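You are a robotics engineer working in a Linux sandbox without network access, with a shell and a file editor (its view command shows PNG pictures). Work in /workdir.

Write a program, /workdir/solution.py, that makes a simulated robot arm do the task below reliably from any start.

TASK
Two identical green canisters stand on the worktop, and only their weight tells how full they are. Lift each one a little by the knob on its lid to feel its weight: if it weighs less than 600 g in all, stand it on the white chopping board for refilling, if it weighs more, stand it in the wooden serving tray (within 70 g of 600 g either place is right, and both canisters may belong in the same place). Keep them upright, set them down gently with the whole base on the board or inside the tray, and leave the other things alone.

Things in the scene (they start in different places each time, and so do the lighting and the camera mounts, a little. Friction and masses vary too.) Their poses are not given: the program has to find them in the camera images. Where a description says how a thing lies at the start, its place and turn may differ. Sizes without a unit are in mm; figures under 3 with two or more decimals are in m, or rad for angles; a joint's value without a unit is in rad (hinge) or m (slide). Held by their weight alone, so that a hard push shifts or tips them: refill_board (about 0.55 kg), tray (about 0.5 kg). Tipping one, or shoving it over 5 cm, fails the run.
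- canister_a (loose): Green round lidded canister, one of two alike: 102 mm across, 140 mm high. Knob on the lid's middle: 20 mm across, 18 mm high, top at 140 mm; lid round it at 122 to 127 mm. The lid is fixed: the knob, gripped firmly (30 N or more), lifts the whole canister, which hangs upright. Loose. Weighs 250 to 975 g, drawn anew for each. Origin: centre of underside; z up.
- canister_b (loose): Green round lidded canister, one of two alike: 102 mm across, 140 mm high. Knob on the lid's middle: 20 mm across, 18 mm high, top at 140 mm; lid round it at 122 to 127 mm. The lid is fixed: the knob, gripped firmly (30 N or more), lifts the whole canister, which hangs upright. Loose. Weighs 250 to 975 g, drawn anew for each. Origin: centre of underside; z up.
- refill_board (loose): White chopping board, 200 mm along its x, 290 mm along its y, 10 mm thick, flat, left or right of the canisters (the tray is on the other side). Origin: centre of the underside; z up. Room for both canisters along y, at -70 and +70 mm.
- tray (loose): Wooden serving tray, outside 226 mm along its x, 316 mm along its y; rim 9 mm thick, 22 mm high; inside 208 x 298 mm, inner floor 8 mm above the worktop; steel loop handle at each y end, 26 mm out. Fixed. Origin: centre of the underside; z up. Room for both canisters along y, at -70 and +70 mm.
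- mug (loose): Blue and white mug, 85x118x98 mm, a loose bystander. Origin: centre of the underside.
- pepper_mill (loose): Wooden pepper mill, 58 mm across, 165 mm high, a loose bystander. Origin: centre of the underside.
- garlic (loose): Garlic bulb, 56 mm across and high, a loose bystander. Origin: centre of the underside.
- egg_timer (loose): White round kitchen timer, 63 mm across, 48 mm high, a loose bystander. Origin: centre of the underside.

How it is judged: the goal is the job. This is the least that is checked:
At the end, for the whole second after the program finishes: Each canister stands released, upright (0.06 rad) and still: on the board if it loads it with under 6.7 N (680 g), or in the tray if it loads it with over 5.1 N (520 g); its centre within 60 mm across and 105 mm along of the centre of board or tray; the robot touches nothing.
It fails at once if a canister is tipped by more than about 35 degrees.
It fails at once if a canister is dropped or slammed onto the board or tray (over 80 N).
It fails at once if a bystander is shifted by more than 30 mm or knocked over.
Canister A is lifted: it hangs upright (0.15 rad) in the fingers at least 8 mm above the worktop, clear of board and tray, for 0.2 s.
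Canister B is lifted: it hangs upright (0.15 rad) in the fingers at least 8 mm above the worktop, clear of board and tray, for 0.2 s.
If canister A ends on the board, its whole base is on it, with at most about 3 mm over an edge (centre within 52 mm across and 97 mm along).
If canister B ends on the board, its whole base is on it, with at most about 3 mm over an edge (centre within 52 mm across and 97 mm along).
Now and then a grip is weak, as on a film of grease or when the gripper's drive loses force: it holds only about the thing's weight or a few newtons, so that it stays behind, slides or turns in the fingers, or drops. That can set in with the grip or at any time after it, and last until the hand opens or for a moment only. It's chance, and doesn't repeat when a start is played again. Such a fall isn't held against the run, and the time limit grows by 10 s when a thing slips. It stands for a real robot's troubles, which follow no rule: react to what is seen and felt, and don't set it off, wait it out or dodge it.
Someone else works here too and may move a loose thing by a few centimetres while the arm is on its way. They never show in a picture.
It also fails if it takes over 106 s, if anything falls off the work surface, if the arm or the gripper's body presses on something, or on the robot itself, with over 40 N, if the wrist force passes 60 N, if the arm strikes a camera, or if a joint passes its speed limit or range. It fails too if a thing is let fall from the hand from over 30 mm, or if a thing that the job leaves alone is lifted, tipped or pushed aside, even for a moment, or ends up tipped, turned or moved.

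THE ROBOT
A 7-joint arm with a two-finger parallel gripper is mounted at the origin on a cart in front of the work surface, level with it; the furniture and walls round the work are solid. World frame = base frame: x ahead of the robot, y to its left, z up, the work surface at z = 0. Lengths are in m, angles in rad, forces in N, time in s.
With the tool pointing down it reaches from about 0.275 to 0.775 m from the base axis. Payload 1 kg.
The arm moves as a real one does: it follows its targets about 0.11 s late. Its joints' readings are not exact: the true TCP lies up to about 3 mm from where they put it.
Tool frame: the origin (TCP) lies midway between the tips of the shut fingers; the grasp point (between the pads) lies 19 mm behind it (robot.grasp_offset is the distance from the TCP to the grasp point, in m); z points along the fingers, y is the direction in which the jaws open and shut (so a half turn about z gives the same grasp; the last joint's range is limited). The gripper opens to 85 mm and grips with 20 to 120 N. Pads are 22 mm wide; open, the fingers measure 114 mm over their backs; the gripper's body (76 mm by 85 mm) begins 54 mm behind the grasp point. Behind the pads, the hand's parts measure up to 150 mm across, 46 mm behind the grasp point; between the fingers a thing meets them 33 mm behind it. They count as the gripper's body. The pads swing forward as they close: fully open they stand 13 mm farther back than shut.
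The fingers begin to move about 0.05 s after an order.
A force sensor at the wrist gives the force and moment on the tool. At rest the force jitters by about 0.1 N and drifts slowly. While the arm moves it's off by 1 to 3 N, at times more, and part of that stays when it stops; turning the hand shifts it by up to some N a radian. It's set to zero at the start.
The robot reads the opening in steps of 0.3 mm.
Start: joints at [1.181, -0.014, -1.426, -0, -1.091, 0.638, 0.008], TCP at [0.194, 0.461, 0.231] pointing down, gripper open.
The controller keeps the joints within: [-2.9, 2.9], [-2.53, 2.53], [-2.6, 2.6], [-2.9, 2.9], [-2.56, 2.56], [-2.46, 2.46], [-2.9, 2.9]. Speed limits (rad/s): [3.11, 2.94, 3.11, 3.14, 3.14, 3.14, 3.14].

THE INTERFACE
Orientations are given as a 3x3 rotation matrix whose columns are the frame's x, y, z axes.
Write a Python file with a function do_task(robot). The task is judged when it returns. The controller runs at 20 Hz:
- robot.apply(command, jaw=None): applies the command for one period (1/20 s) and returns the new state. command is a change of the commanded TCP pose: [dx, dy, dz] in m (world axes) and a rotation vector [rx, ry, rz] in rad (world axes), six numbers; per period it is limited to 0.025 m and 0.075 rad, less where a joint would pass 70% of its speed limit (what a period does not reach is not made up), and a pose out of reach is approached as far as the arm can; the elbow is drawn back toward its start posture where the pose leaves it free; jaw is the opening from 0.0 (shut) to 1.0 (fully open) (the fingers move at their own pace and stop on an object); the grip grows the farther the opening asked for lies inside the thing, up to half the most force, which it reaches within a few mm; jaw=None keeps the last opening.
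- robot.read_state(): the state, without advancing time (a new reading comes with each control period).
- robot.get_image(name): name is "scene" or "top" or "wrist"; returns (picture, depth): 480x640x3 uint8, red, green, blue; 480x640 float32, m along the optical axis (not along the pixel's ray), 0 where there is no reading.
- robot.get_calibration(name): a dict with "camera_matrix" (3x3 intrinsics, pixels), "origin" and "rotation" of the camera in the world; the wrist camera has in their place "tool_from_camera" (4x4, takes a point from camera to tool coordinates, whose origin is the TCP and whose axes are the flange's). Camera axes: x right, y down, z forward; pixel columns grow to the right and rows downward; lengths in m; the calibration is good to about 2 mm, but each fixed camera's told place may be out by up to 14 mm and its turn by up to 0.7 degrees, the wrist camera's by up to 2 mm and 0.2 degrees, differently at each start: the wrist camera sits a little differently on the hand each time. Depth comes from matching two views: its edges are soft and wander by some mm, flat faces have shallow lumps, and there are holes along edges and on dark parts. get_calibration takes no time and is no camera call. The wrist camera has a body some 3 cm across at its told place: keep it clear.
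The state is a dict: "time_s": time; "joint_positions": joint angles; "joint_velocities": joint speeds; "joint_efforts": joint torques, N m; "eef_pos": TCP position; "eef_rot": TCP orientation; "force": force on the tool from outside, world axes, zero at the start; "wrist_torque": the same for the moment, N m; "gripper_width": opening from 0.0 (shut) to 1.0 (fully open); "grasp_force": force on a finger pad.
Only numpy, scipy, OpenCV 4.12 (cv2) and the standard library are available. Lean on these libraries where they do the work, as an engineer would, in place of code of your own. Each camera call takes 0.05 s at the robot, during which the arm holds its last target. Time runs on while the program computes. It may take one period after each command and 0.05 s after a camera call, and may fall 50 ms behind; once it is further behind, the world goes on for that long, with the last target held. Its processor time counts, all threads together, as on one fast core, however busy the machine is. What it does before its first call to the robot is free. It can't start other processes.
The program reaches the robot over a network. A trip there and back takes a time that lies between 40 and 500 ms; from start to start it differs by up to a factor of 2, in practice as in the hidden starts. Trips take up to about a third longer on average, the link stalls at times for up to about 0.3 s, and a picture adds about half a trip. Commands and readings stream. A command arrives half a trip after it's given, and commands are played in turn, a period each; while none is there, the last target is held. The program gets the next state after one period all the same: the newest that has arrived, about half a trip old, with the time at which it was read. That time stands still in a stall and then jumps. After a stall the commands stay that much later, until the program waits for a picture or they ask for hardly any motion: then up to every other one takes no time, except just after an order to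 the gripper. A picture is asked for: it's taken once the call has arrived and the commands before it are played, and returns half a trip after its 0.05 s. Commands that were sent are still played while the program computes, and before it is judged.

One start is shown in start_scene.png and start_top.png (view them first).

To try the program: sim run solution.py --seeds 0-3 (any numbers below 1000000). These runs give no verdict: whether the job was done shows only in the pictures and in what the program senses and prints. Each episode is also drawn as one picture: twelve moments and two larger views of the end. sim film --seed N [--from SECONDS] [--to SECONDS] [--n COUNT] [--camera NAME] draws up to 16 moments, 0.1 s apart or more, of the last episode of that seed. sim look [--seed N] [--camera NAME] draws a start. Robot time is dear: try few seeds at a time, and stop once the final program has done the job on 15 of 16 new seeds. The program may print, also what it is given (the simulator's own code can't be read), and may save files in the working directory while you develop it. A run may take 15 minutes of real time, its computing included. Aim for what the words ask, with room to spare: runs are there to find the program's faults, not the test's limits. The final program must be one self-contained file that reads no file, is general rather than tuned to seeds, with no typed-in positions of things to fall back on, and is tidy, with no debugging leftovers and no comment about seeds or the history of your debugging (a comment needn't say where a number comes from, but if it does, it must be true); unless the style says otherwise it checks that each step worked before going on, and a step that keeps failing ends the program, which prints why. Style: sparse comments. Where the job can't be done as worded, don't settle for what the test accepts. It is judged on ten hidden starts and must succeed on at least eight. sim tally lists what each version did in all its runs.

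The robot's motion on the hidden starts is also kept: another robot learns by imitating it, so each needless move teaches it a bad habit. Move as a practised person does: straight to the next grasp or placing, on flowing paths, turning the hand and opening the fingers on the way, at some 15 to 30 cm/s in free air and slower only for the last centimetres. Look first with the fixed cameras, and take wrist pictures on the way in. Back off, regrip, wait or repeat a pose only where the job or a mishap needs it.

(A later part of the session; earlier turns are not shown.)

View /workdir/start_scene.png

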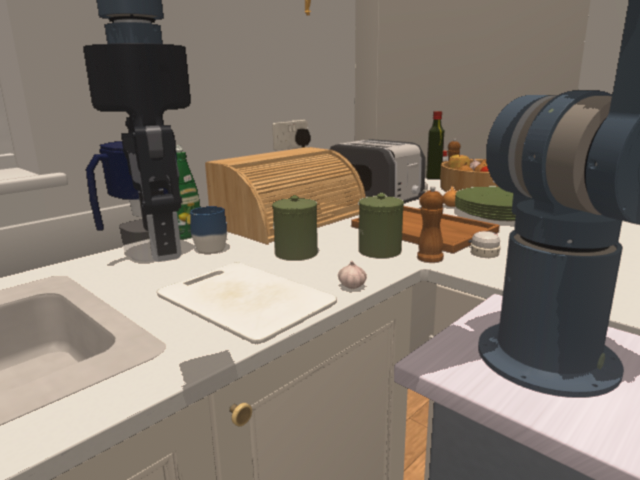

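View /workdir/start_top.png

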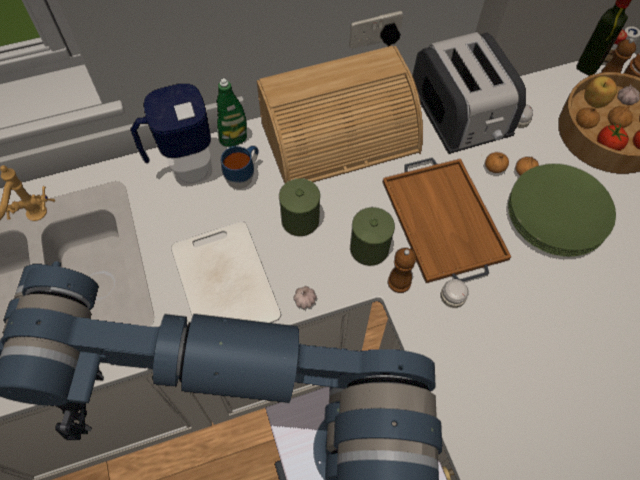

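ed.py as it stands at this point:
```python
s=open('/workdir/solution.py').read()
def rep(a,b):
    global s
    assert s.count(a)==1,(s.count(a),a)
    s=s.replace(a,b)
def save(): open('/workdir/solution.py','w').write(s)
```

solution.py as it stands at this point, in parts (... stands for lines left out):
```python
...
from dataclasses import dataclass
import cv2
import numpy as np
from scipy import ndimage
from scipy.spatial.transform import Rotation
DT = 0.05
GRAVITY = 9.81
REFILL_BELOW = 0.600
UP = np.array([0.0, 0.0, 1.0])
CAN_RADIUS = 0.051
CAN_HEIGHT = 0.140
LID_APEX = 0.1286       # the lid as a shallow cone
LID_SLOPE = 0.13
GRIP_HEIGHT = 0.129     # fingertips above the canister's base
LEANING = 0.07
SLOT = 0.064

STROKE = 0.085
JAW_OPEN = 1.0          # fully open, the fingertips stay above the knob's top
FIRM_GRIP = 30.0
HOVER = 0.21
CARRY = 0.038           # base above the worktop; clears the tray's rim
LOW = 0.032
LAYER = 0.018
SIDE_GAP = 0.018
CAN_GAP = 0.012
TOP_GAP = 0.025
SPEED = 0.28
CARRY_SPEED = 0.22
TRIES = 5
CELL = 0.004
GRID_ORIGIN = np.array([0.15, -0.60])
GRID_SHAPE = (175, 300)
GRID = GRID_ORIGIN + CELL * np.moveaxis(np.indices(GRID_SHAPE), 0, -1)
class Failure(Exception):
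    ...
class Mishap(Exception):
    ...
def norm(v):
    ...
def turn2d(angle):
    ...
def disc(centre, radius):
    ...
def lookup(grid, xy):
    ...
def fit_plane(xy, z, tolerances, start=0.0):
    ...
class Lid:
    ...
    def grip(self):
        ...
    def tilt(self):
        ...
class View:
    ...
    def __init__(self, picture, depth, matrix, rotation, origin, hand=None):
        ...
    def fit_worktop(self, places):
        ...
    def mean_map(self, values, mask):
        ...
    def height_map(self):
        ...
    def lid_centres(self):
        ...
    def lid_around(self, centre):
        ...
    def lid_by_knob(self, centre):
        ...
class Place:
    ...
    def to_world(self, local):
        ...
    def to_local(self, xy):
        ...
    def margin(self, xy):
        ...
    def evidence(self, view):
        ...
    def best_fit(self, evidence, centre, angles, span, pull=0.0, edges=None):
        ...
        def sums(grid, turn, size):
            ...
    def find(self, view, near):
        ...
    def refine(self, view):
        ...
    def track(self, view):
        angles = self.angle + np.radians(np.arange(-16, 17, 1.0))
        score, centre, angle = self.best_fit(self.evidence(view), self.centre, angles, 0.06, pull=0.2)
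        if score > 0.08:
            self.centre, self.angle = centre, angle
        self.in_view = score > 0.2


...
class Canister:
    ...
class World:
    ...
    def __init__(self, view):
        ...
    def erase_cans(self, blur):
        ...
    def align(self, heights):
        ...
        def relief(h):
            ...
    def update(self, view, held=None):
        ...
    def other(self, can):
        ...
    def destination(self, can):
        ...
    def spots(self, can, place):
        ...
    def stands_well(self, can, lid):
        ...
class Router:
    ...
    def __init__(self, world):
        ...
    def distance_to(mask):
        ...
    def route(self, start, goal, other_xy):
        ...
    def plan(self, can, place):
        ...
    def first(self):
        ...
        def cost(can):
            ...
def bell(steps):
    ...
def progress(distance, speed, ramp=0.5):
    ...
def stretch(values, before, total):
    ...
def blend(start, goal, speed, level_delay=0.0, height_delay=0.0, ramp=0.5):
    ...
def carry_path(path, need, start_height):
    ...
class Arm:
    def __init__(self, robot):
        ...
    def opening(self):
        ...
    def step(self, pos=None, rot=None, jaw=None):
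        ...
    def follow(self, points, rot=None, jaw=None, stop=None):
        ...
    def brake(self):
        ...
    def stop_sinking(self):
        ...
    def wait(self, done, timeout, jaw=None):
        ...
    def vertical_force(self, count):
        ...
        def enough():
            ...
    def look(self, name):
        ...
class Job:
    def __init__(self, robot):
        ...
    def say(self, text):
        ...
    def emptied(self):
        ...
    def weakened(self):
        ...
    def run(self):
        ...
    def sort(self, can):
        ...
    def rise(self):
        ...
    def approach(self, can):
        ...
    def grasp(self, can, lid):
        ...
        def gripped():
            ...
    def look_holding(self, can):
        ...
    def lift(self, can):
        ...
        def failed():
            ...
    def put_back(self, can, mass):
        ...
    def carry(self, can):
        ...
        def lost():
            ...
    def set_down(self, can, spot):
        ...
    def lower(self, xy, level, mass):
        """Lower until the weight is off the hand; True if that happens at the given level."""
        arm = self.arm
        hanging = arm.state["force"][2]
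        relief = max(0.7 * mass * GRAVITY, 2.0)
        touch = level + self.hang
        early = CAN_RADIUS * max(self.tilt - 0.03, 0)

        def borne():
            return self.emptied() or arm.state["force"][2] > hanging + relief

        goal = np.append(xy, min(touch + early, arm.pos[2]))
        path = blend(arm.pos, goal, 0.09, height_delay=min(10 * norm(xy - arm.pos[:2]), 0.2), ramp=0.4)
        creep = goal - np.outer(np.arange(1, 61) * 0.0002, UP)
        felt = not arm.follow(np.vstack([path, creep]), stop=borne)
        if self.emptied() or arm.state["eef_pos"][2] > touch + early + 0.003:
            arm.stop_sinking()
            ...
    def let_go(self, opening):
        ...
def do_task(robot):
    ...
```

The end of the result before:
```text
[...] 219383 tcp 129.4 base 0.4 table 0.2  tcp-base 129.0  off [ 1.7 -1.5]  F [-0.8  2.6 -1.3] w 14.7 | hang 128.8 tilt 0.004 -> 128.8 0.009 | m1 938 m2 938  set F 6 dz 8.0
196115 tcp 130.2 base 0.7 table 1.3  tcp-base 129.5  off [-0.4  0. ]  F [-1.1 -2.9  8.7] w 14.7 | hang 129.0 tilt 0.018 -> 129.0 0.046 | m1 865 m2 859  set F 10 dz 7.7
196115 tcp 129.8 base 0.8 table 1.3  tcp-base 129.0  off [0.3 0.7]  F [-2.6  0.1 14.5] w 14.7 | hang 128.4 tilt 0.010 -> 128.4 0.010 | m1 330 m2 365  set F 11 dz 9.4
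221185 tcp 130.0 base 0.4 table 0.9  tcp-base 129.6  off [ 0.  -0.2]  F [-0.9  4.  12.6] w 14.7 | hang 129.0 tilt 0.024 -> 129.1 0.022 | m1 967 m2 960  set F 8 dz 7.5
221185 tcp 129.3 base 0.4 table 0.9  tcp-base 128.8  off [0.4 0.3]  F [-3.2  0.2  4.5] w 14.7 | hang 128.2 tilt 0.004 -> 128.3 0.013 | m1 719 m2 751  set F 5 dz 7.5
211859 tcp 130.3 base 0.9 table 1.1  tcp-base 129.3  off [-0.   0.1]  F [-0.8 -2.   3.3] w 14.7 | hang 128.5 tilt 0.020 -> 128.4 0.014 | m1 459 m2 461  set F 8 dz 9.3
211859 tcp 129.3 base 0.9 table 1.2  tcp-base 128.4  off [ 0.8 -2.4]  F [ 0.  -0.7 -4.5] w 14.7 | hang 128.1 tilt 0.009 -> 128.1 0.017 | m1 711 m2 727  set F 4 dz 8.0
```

```bash
cd /workdir; python3 - <<'E'
from ed import *
rep('''        def borne():
            return self.emptied() or arm.state["force"][2] > hanging + relief
''','''        def borne():
            moving_fast = arm.state["eef_pos"][2] > touch + early + 0.003
            return self.emptied() or arm.state["force"][2] > hanging + max(relief, 3.5 * moving_fast)
''')
save()
E
cat > inj.txt <<'E'


_carry=Job.carry
def carry(self,can):
    if getattr(can,'dropped',False): return _carry(self,can)
    can.dropped=True
    place=self.world.destination(can); arm=self.arm; step=Arm.step; st={'n':-1}
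    lead=0.035 if self.world.other(can).place is None else 0.012
    def s(pos=None,rot=None,jaw=None):
        if st['n']<0 and abs(place.to_local(arm.pos[:2])[1])<place.size[1]/2+lead: st['n']=0
        if 0<=st['n']<4:
            jaw=0.3 if st['n']<3 else 0.0; st['n']+=1
        step(arm,pos,rot,jaw)
    arm.step=s
    try: return _carry(self,can)
    finally: del arm.step
Job.carry=carry
_grasp=Job.grasp
def grasp(self,can,lid):
    print('   grasp',np.round(lid.base,3),'tilt %.2f'%lid.tilt); _grasp(self,can,lid)
Job.grasp=grasp
E
cat solution.py inj.txt wrap.txt > devinj.py; sim run devinj.py --seeds 12-14
```

```text
seed 12: ran (30.42 s, 0.36 s of it while the program computed)
  peaks (forces smoothed over 0.04 s; joint_speed as a share of its limit): {'wrist_N': 15.99, 'joint_speed': 0.22}
  printed:
       grasp [ 0.569 -0.137  0.   ] tilt 0.00
      7.0 s  weighs 426 g: to the board
      8.2 s  mishap: the canister slid out on the way
       grasp [ 0.547 -0.245  0.009] tilt 0.18
     19.2 s  placed, 34 mm from the board's edge
       grasp [ 0.528  0.017 -0.001] tilt 0.01
     24.6 s  weighs 936 g: to the tray
     26.1 s  mishap: the canister slid out on the way
    stopped: no standing canister where one should be
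    log 219383
seed 13: ran (14.42 s, 0.28 s of it while the program computed)
  peaks (forces smoothed over 0.04 s; joint_speed as a share of its limit): {'wrist_N': 9.57, 'joint_speed': 0.22}; upsets: ['canister_a was moved 32 mm at 2.6 s']
  printed:
       grasp [ 0.575 -0.114  0.001] tilt 0.00
      7.4 s  weighs 849 g: to the tray
      9.7 s  mishap: the canister slid out on the way
    stopped: no standing canister where one should be
    log 196115
seed 14: ran (13.53 s, 0.28 s of it while the program computed)
  peaks (forces smoothed over 0.04 s; joint_speed as a share of its limit): {'wrist_N': 10.66, 'joint_speed': 0.22}
  printed:
       grasp [ 0.596 -0.153  0.001] tilt 0.00
      7.0 s  weighs 968 g: to the tray
      9.1 s  mishap: the canister slid out on the way
    stopped: no standing canister where one should be
    log 221185
seed 12 drawn, picture: /workdir/pics/film_37_12.png
seed 13 drawn, picture: /workdir/pics/film_37_13.png
seed 14 drawn, picture: /workdir/pics/film_37_14.png
3 run
```

```bash
cd /workdir; python3 - <<'E'
import cv2,numpy as np
cv2.imwrite('pics/f.png',np.vstack([cv2.imread(f'pics/film_37_{s}.png')[450:] for s in (12,13,14)]))
E
```

View /workdir/pics/f.png

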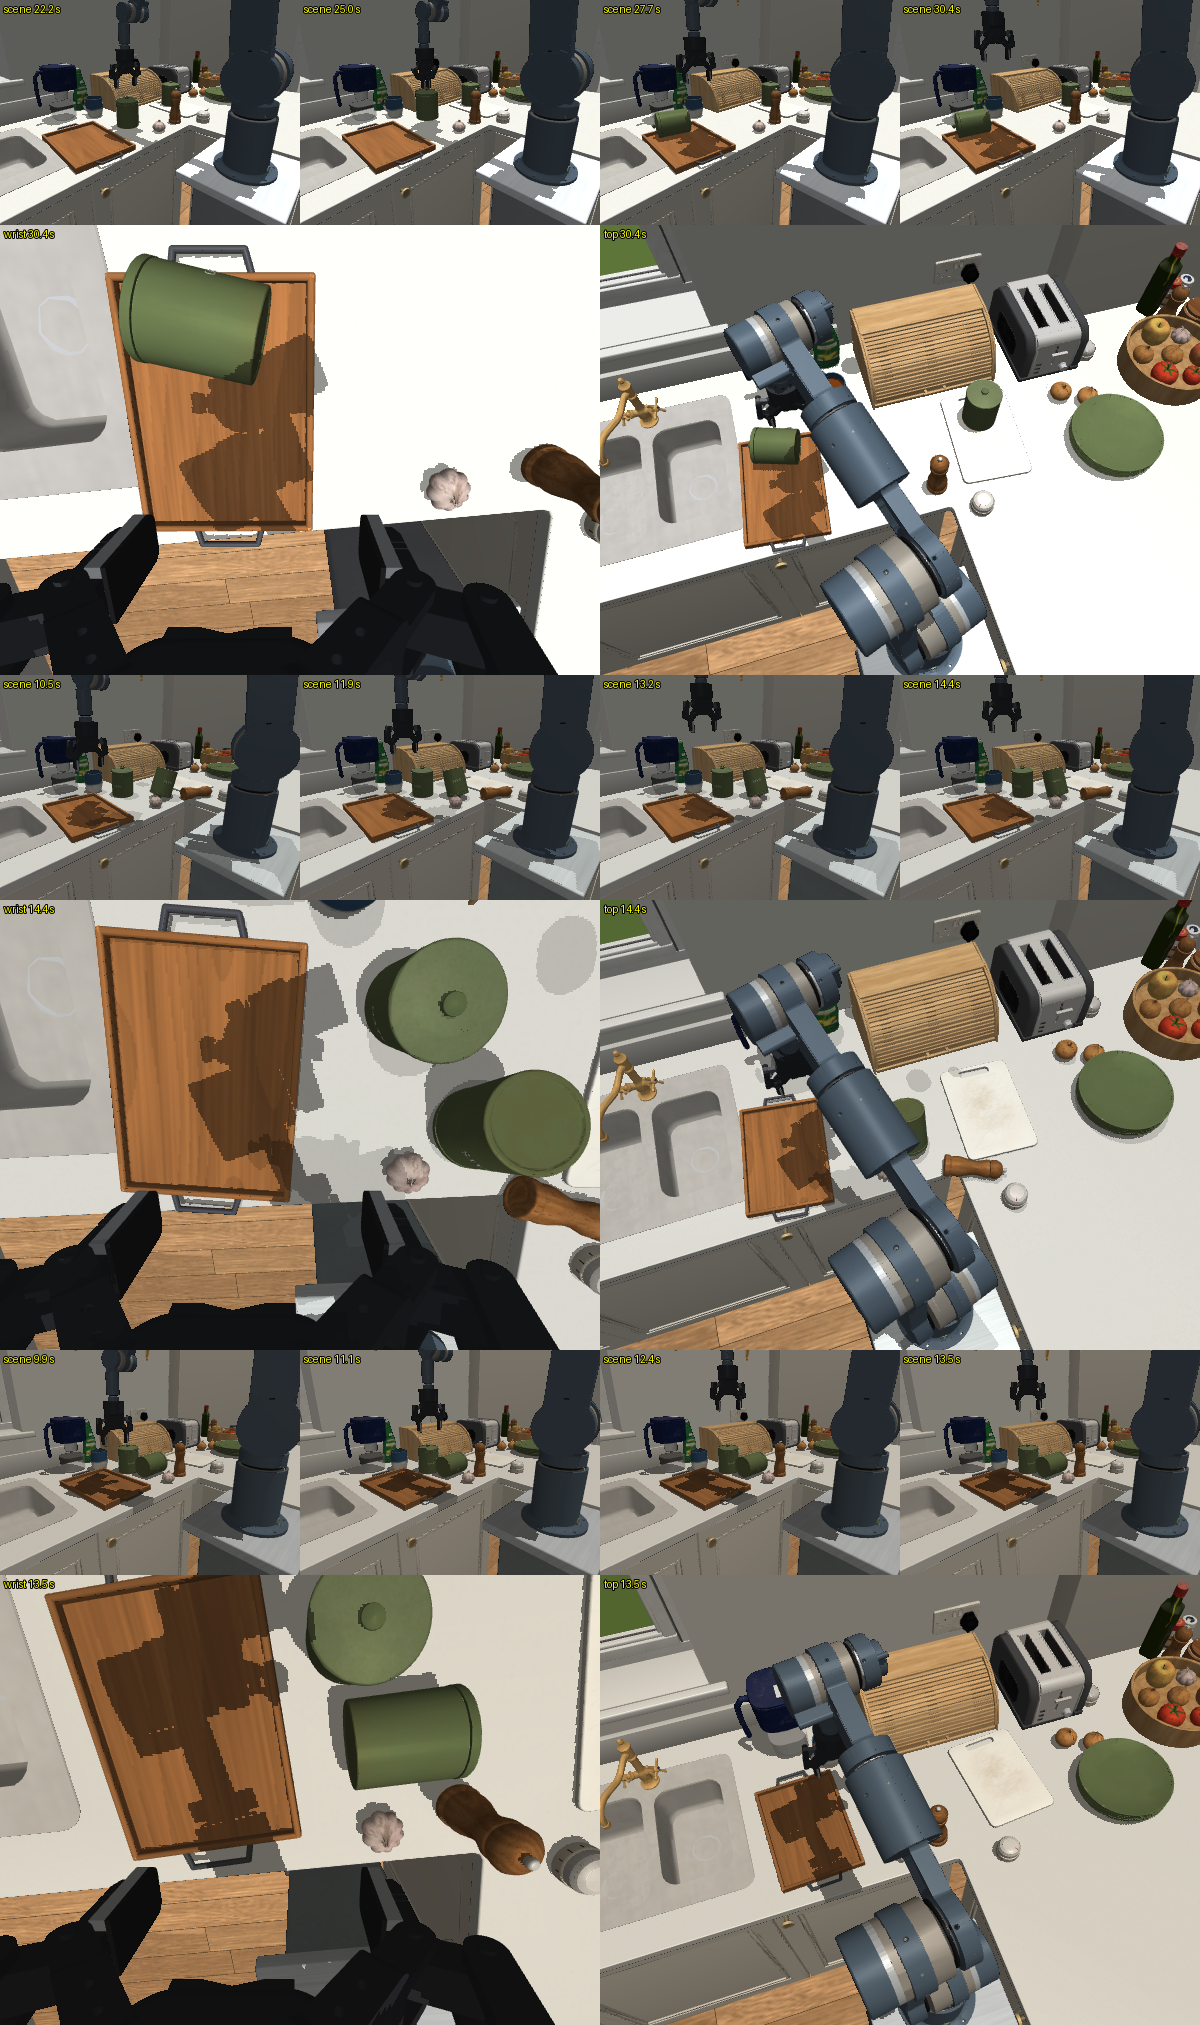

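```bash
cd /workdir; python3 plot.py 219383; python3 - <<'E'
import pickle,glob,numpy as np
out=[]
for f in glob.glob('data/run_*'):
    s0,L,I,W=pickle.load(open(f,'rb'))
    c=s0['eef_pos']+np.cumsum([l[0][:3] for l in L],0);p=np.array([l[2]['eef_pos'] for l in L]);g=np.array([l[2]['grasp_force'] for l in L])
    v=np.r_[0,np.linalg.norm(np.diff(p[:,:2],axis=0),axis=1)]/.05
    m=(g>50)&(v>.08)&(np.array([np.ptp(c[max(i-10,0):i+1,2]) for i in range(len(c))])<.003)
    # tracking error sideways to the commanded path
    d=[min(np.linalg.norm(np.linspace(c[j],c[j+1],12)[:,:2]-p[i,:2],axis=1).min() for j in range(max(i-14,0),i)) for i in np.flatnonzero(m)]
    if m.any(): out.append(((p-c)[m,2].min()*1e3,(p-c)[m,2].max()*1e3,max(d)*1e3,c[g>50,2].max()*1e3))
print(np.round(out,1))
E
```

View /workdir/pics/p.png

```text
[[ 6.000e-01  5.000e+00  1.600e+00  2.050e+02]
 [ 2.000e+00  3.200e+00  2.200e+00  1.673e+02]
 [ 7.000e-01  3.500e+00  3.400e+00  1.677e+02]
 [ 3.000e-01  4.600e+00  3.600e+00  1.670e+02]
 [ 5.000e-01  3.700e+00  1.900e+00  1.646e+02]
 [ 1.900e+00  3.100e+00  9.000e-01  1.679e+02]
 [ 7.000e-01  4.000e+00  2.300e+00  1.645e+02]
 [ 5.000e-01  3.800e+00  3.700e+00  1.644e+02]
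 [-0.000e+00  4.300e+00  3.300e+00  1.650e+02]
 [ 7.000e-01  3.400e+00  3.600e+00  1.643e+02]
 [ 4.000e-01  4.100e+00  3.200e+00  1.645e+02]
 [ 7.000e-01  3.300e+00  3.100e+00  1.672e+02]
 [ 8.000e-01  2.700e+00  2.800e+00  1.670e+02]
 [-2.000e-01  4.500e+00  1.300e+00  1.677e+02]
 [ 6.000e-01  2.800e+00  3.700e+00  1.674e+02]
 [-9.000e-01  5.100e+00  2.100e+00  1.652e+02]]
```

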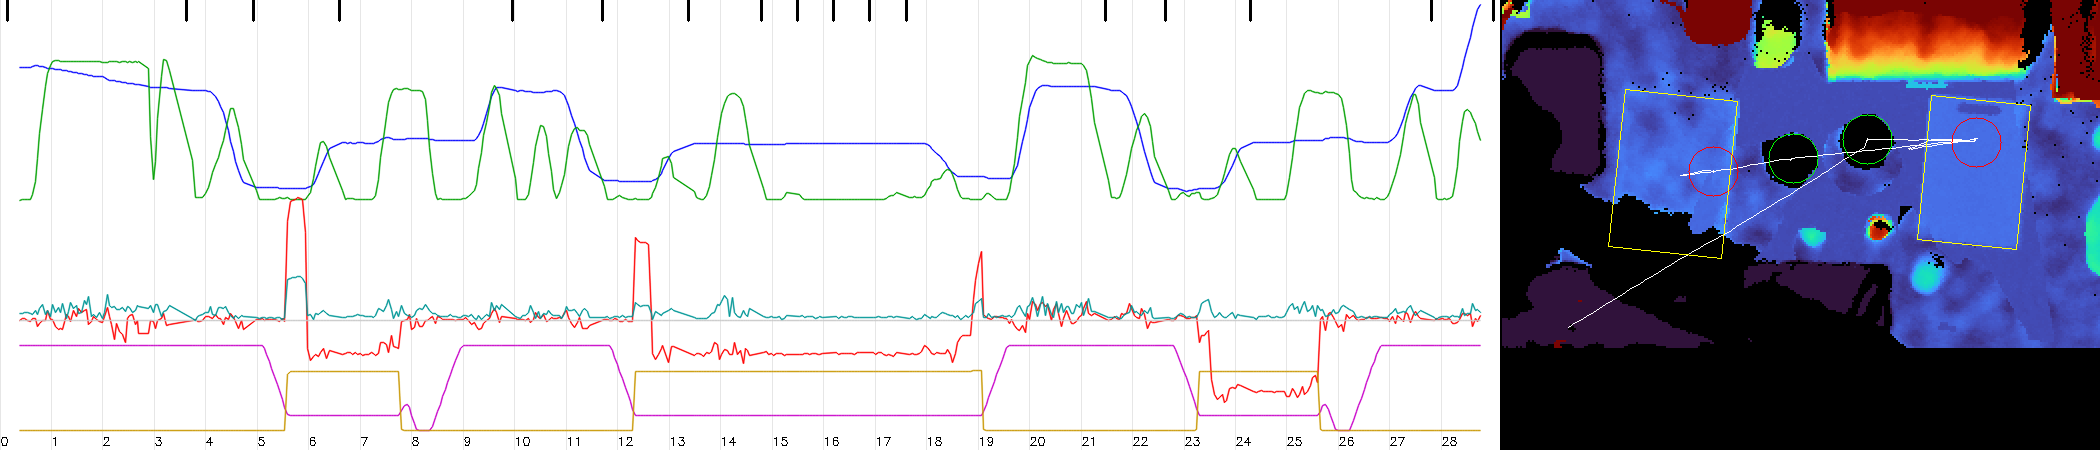

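```bash
cd /workdir; cat > an4.py <<'E'
import pickle,glob,numpy as np,sys,os,cv2
from solution import *
np.set_printoptions(precision=2,suppress=True,linewidth=200)
def mk(x):
    n,(im,d),c,s,i=x;T=c['tool_from_camera'];R=s['eef_rot'];p=s['eef_pos']
    return View(im,d,c['camera_matrix'],R@T[:3,:3],p+R@T[:3,3],p)
T=[]
for f in sorted(glob.glob('data/run_*'),key=os.path.getmtime):
    s0,L,I,W=pickle.load(open(f,'rb'))
    for n,(k,pl,cs,H) in enumerate(W):
        s=I[k][3]
        if s['grasp_force']<30: continue
        for j,P in enumerate([Place("board", (0.290, 0.200), (0.290, 0.200), 0.010),Place("tray", (0.316, 0.226), (0.298, 0.208), 0.008)]):
            P.centre,P.angle=pl[j]
            if P.margin(s['eef_pos'][:2])>-.01:
                v=mk(I[k]);e=P.evidence(v);m=(abs(P.to_local(GRID))<np.array(P.size)/2).all(-1);l=v.lid_around(s['eef_pos'][:2])
                print(f[9:15],P.name,P.to_local(s['eef_pos'][:2]),'score %.2f seen %.2f'%(e[m].mean(),abs(e[m]).mean()),'jump',(pl[j][0]-W[n-1][1][j][0])*1e3,'%.2f'%(pl[j][1]-W[n-1][1][j][1]),'to final',(W[-1][1][j][0]-pl[j][0])*1e3,'tilt %.3f'%l.tilt)
                if j==0:
                    im=cv2.cvtColor(((e+1)*127).astype('u1'),8);im[m,2]=np.minimum(im[m,2].astype(int)+60,255);im[m,0]//=2
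                    c=((P.centre-GRID_ORIGIN)/CELL).astype(int);T.append(cv2.resize(cv2.getRectSubPix(im,(100,100),(float(c[1]),float(c[0])))[::-1,::-1],(300,300),interpolation=0))
T+=[T[0]*0]*(-len(T)%6)
cv2.imwrite('pics/o.png',np.vstack([np.hstack(T[i:i+6]) for i in range(0,len(T),6)]))
E
python3 an4.py
```

View /workdir/pics/o.png

```text
200520 board [-0.07  0.  ] score 0.52 seen 0.53 jump [3.97 0.45] 0.00 to final [-3.97 -0.45] tilt 0.009
200520 board [0.06 0.  ] score 0.26 seen 0.32 jump [0. 0.] 0.00 to final [-3.97 -0.45] tilt 0.008
192916 tray [ 0.07 -0.  ] score 0.35 seen 0.36 jump [0. 0.] 0.00 to final [-3.98  0.38] tilt 0.024
192916 tray [-0.07 -0.  ] score 0.36 seen 0.36 jump [0.38 3.98] 0.00 to final [0. 0.] tilt 0.015
190402 board [-0.07  0.  ] score 0.54 seen 0.54 jump [0. 0.] 0.00 to final [-3.98 -0.38] tilt 0.020
190402 tray [-0. -0.] score 0.52 seen 0.53 jump [0. 0.] 0.03 to final [0. 0.] tilt 0.008
207235 board [ 0.06 -0.  ] score 0.28 seen 0.34 jump [3.82 4.17] 0.00 to final [-3.82 -4.17] tilt 0.007
207235 tray [-0. -0.] score 0.53 seen 0.53 jump [4.27 3.71] 0.00 to final [-4.27 -3.71] tilt 0.017
201212 tray [ 0.07 -0.  ] score 0.40 seen 0.40 jump [-4.3   3.67] 0.00 to final [0. 0.] tilt 0.015
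201212 tray [-0.06 -0.  ] score 0.35 seen 0.35 jump [-0.38  3.98] 0.00 to final [0. 0.] tilt 0.017
219757 tray [ 0.07 -0.  ] score 0.33 seen 0.33 jump [0. 0.] 0.00 to final [0. 0.] tilt 0.012
219757 tray [-0.07 -0.  ] score 0.35 seen 0.35 jump [0.49 3.97] 0.00 to final [0. 0.] tilt 0.009
215515 board [-0.07  0.  ] score 0.53 seen 0.53 jump [0. 0.] 0.00 to final [-3.99 -0.31] tilt 0.008
215515 board [ 0.07 -0.  ] score 0.22 seen 0.29 jump [0. 0.] 0.00 to final [-3.99 -0.31] tilt 0.005
196690 tray [-0.06 -0.  ] score 0.52 seen 0.52 jump [-3.99 -0.21] 0.00 to final [-7.78 -4.41] tilt 0.007
196690 board [-0.  0.] score 0.42 seen 0.48 jump [0. 0.] 0.00 to final [-3.99  0.24] tilt 0.010
206539 tray [-0.06  0.  ] score 0.52 seen 0.52 jump [ 0.1 -4. ] 0.00 to final [-0.1  4. ] tilt 0.018
206539 board [0. 0.] score 0.43 seen 0.49 jump [0. 0.] -0.02 to final [ 0.28 -3.99] tilt 0.012
223202 board [ 0.06 -0.  ] score 0.25 seen 0.32 jump [4.1  3.89] 0.00 to final [-4.1  -3.89] tilt 0.011
223202 board [-0.06  0.  ] score 0.33 seen 0.33 jump [0. 0.] 0.00 to final [0. 0.] tilt 0.009
221062 tray [-0.06 -0.  ] score 0.52 seen 0.52 jump [-8.  4.] 0.00 to final [-12.   0.] tilt 0.010
221062 tray [ 0.06 -0.  ] score 0.35 seen 0.35 jump [0. 0.] 0.00 to final [-4.  0.] tilt 0.028
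217091 board [-0.06  0.  ] score 0.53 seen 0.54 jump [0. 0.] 0.00 to final [0. 0.] tilt 0.013
217091 tray [-0. -0.] score 0.50 seen 0.51 jump [-0.38  3.98] -0.05 to final [0. 0.] tilt 0.012
211859 board [-0.06  0.  ] score 0.53 seen 0.53 jump [0. 0.] 0.00 to final [0. 0.] tilt 0.014
211859 tray [-0.  0.] score 0.53 seen 0.53 jump [0. 0.] 0.00 to final [0. 0.] tilt 0.017
219383 board [ 0.06 -0.  ] score 0.19 seen 0.26 jump [0.38 3.98] 0.00 to final [-4.36 -3.6 ] tilt 0.005
219383 board [ 0.06 -0.  ] score 0.20 seen 0.26 jump [0. 0.] 0.00 to final [-4.36 -3.6 ] tilt 0.006
219383 board [0.06 0.  ] score 0.20 seen 0.27 jump [0. 0.] 0.00 to final [-4.36 -3.6 ] tilt 0.008
219383 board [0.07 0.  ] score 0.20 seen 0.26 jump [-3.98  0.38] 0.00 to final [-0.38 -3.98] tilt 0.007
219383 board [0.06 0.  ] score 0.22 seen 0.28 jump [ 3.98 -0.38] 0.00 to final [-4.36 -3.6 ] tilt 0.010
```

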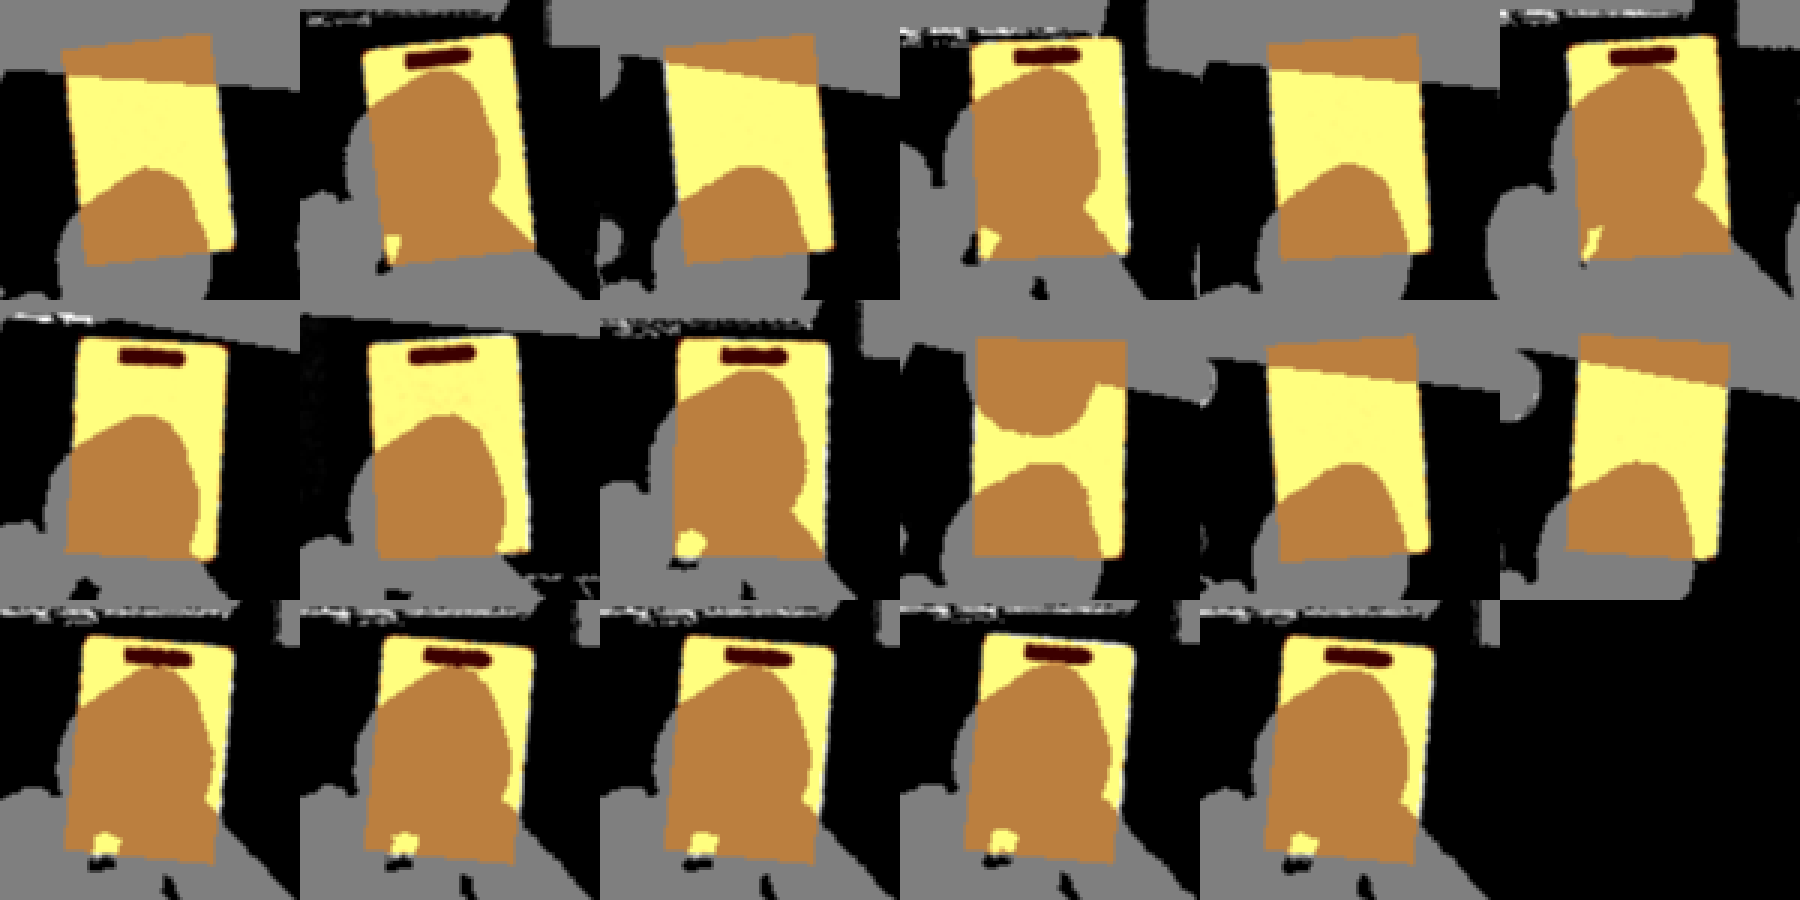

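```bash
cd /workdir; python3 - <<'E'
from ed import *
rep('''        if score > 0.08:
            self.centre, self.angle = centre, angle
        self.in_view = score > 0.2
''','''        self.in_view = score > 0.08
        if self.in_view:
            self.centre, self.angle = centre, angle
''')
rep("CARRY = 0.038 ","CARRY = 0.033 ")
save()
E
cat > inj.txt <<'E'


def _blip(job,cond,fn,*a):
    arm=job.arm; step=Arm.step; st={'n':-1,'k':0}
    def s(pos=None,rot=None,jaw=None):
        st['k']+=1
        if st['n']<0 and cond(st['k']): st['n']=0
        if 0<=st['n']<3:
            jaw=0.28 if st['n']<2 else 0.0; st['n']+=1
        step(arm,pos,rot,jaw)
    arm.step=s
    try: return fn(job,*a)
    finally: del arm.step
_carry=Job.carry;_lower=Job.lower;_done=set()
def carry(self,can):
    if 'c' in _done: return _carry(self,can)
    _done.add('c'); return _blip(self,lambda k:k>9,_carry,can)
def lower(self,*a):
    if 'l' in _done or all(c.place is None for c in self.world.cans): return _lower(self,*a)
    _done.add('l'); return _blip(self,lambda k:k>6,_lower,*a)
Job.carry=carry;Job.lower=lower
_grasp=Job.grasp
def grasp(self,can,lid):
    print('   grasp',np.round(lid.base,3),'tilt %.2f'%lid.tilt); _grasp(self,can,lid)
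Job.grasp=grasp
E
cat solution.py inj.txt wrap.txt > devinj.py; sim run devinj.py --seeds 13-15 | tee out.txt;  python3 plot.py $(grep ' log' out.txt | awk '{print $2}')
```

View /workdir/pics/p.png

```text
seed 13: ran (13.09 s, 0.23 s of it while the program computed)
  peaks (forces smoothed over 0.04 s; joint_speed as a share of its limit): {'wrist_N': 9.55, 'joint_speed': 0.22}; upsets: ['canister_a was moved 32 mm at 2.6 s']
  printed:
       grasp [ 0.575 -0.114  0.001] tilt 0.00
      7.2 s  weighs 861 g: to the tray
      8.3 s  mishap: the canister slid out on the way
    stopped: no standing canister where one should be
    log 196115
seed 14: ran (12.34 s, 0.23 s of it while the program computed)
  peaks (forces smoothed over 0.04 s; joint_speed as a share of its limit): {'wrist_N': 10.62, 'joint_speed': 0.22}
  printed:
       grasp [ 0.596 -0.153  0.001] tilt 0.00
      6.9 s  weighs 949 g: to the tray
      7.9 s  mishap: the canister slid out on the way
    stopped: no standing canister where one should be
    log 221185
seed 15: ran (29.0 s, 0.38 s of it while the program computed)
  peaks (forces smoothed over 0.04 s; joint_speed as a share of its limit): {'wrist_N': 7.93, 'joint_speed': 0.21}
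  printed:
       grasp [ 0.587 -0.047  0.001] tilt 0.00
      6.9 s  weighs 465 g: to the board
      8.0 s  mishap: the canister slid out on the way
       grasp [ 0.54  -0.05   0.001] tilt 0.01
     17.2 s  placed, 26 mm from the board's edge
       grasp [ 0.577 -0.18  -0.001] tilt 0.01
     22.3 s  weighs 732 g: to the tray
     25.7 s  mishap: the canister slid out of the fingers
     26.6 s  placed, 46 mm from the tray's edge
     27.6 s  both canisters are in place
    log 211859
seed 13 drawn, picture: /workdir/pics/film_40_13.png
seed 14 drawn, picture: /workdir/pics/film_40_14.png
seed 15 drawn, picture: /workdir/pics/film_40_15.png
3 run
```

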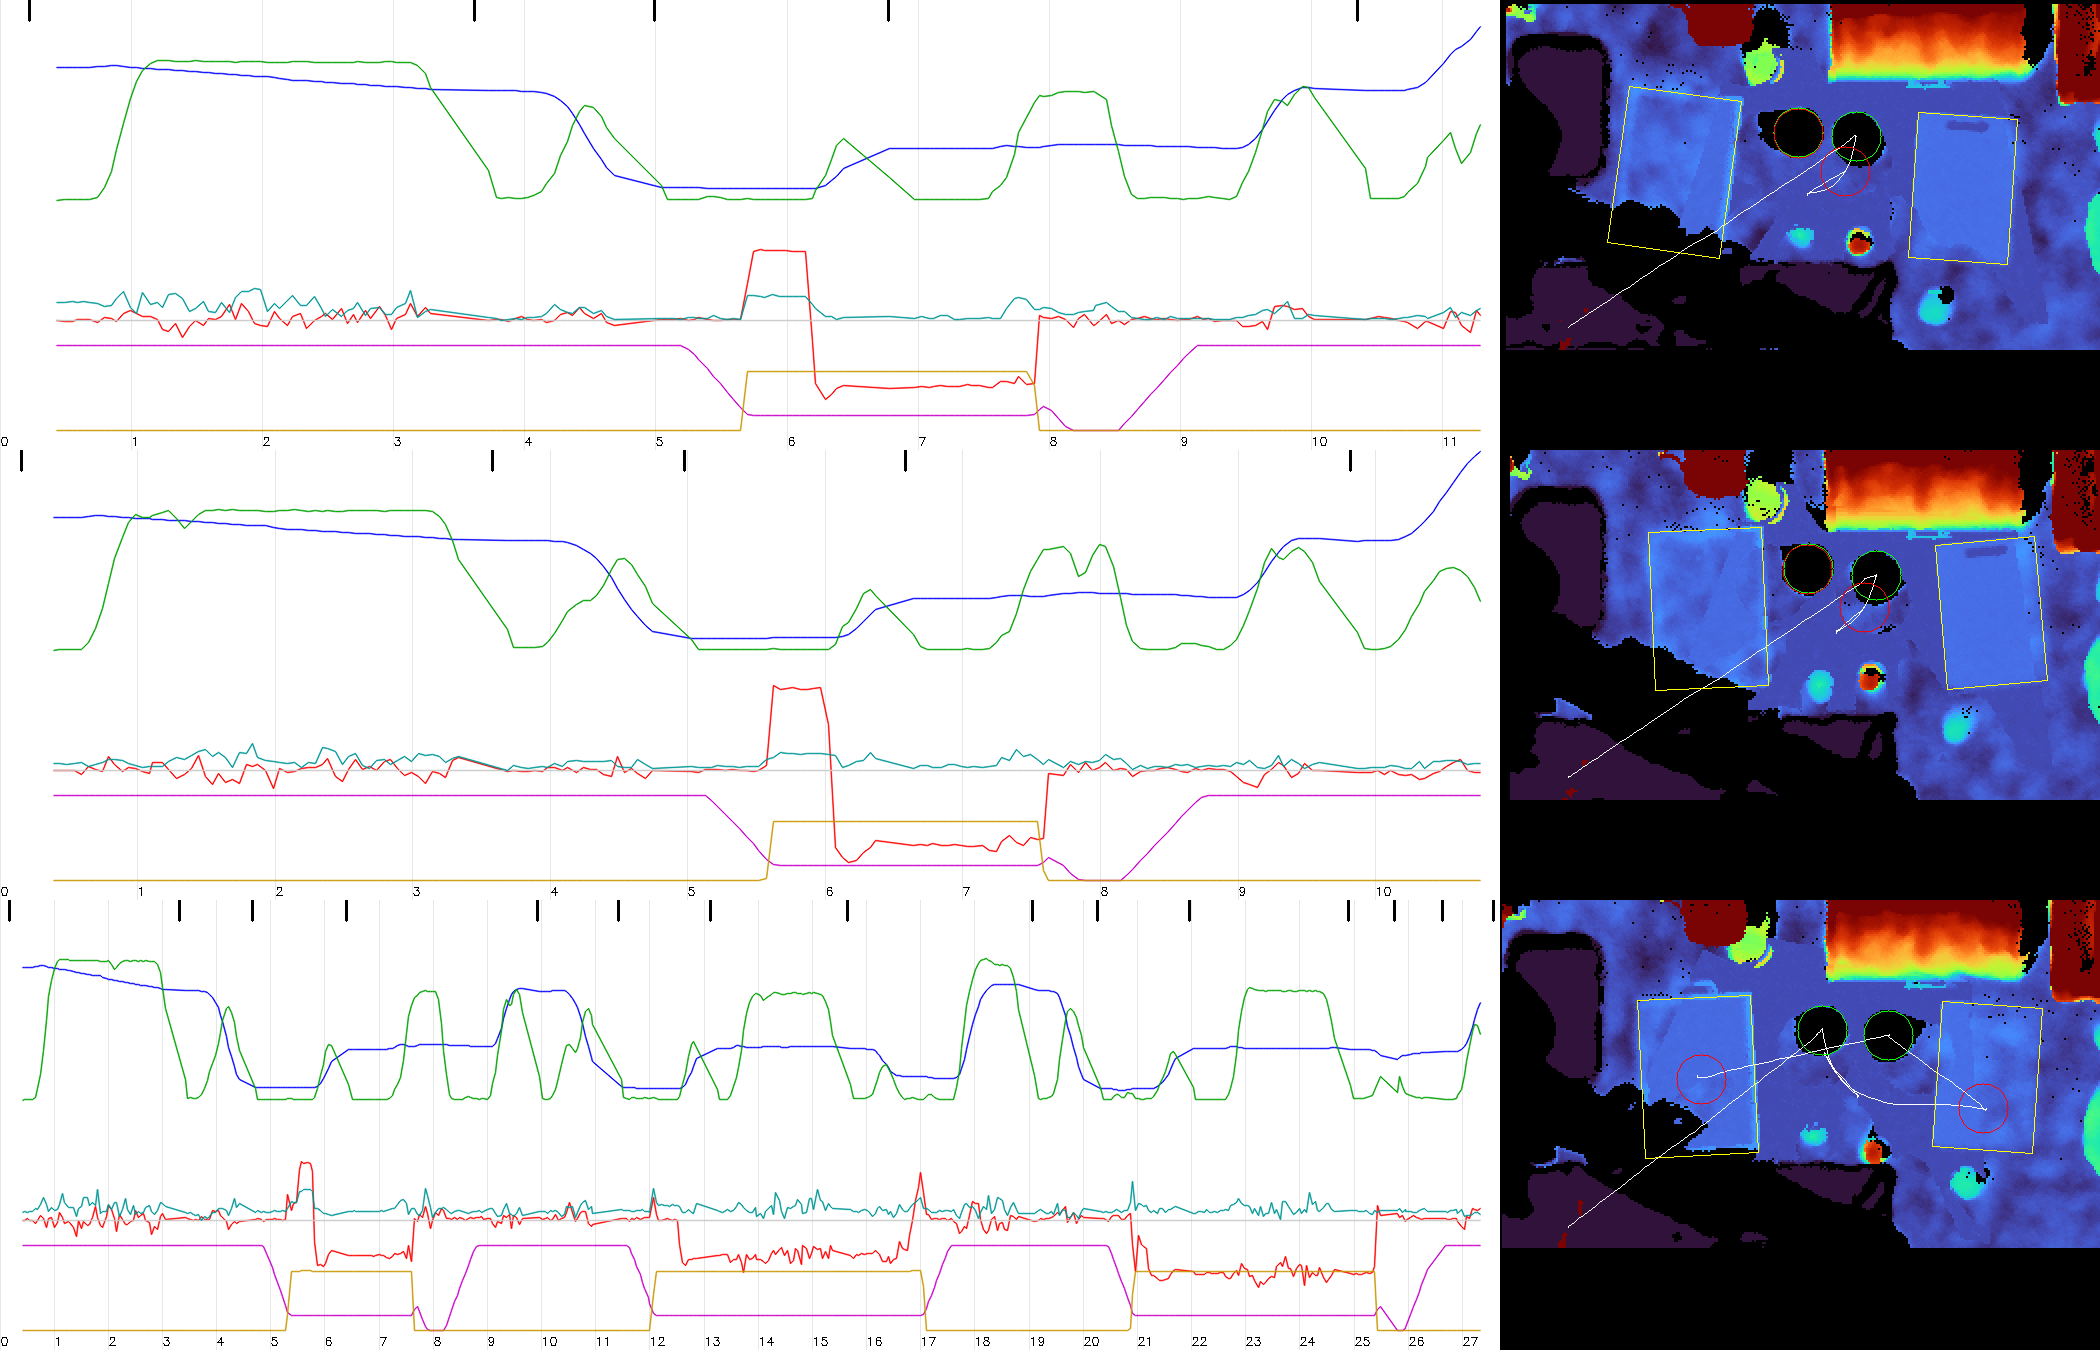

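```bash
cd /workdir; sim film --seed 13 --from 7.7 --to 9.2 --n 12 --camera scene; sim film --seed 14 --from 7.4 --to 8.9 --n 12 --camera scene; python3 - <<'E'
import cv2,numpy as np
cv2.imwrite('pics/f.png',np.vstack([cv2.imread(f'pics/film_40_{s}.png')[675:] for s in (13,14)]))
E
ls -t pics | head -3
```

View /workdir/pics/f.png

```text
picture: /workdir/pics/part_1_13.png
picture: /workdir/pics/part_2_14.png
f.png
part_2_14.png
part_1_13.png
```

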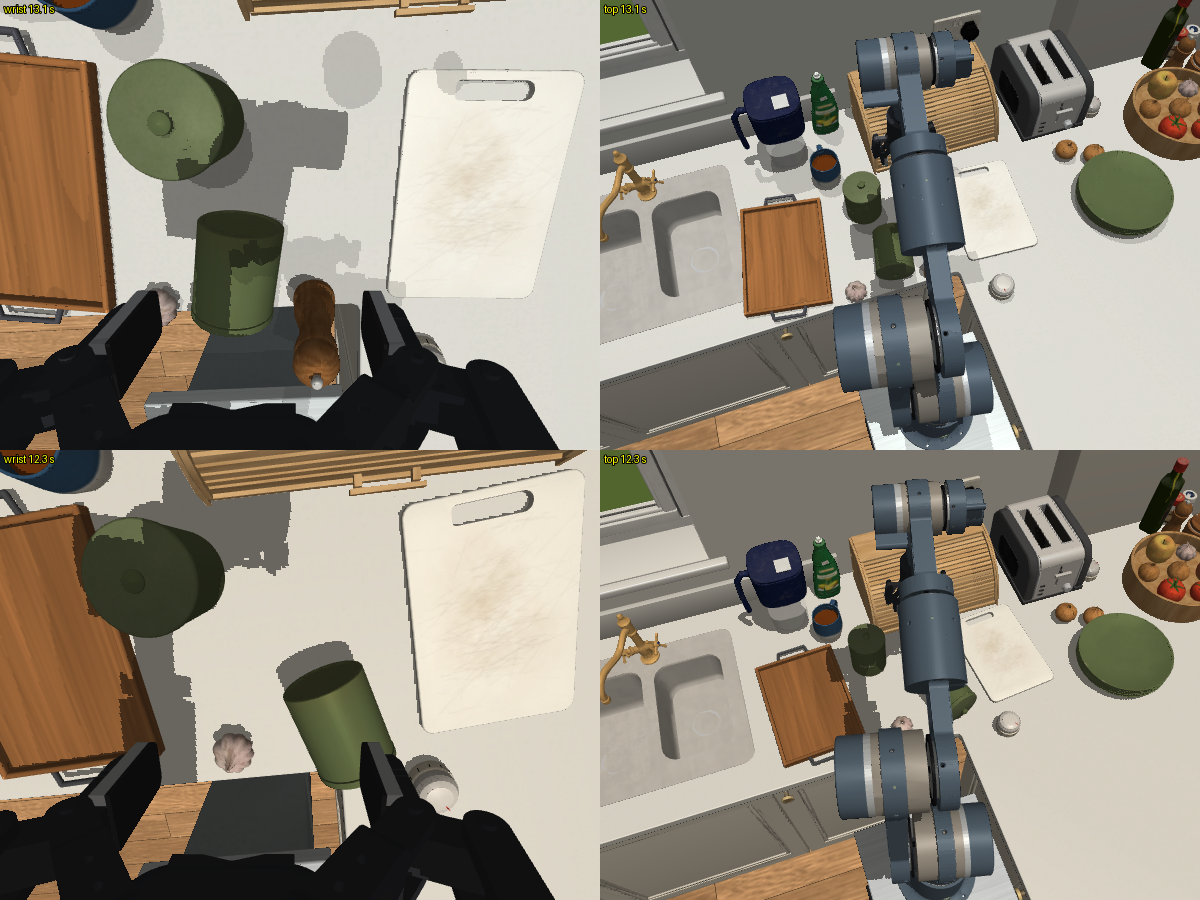

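View /workdir/pics/part_1_13.png

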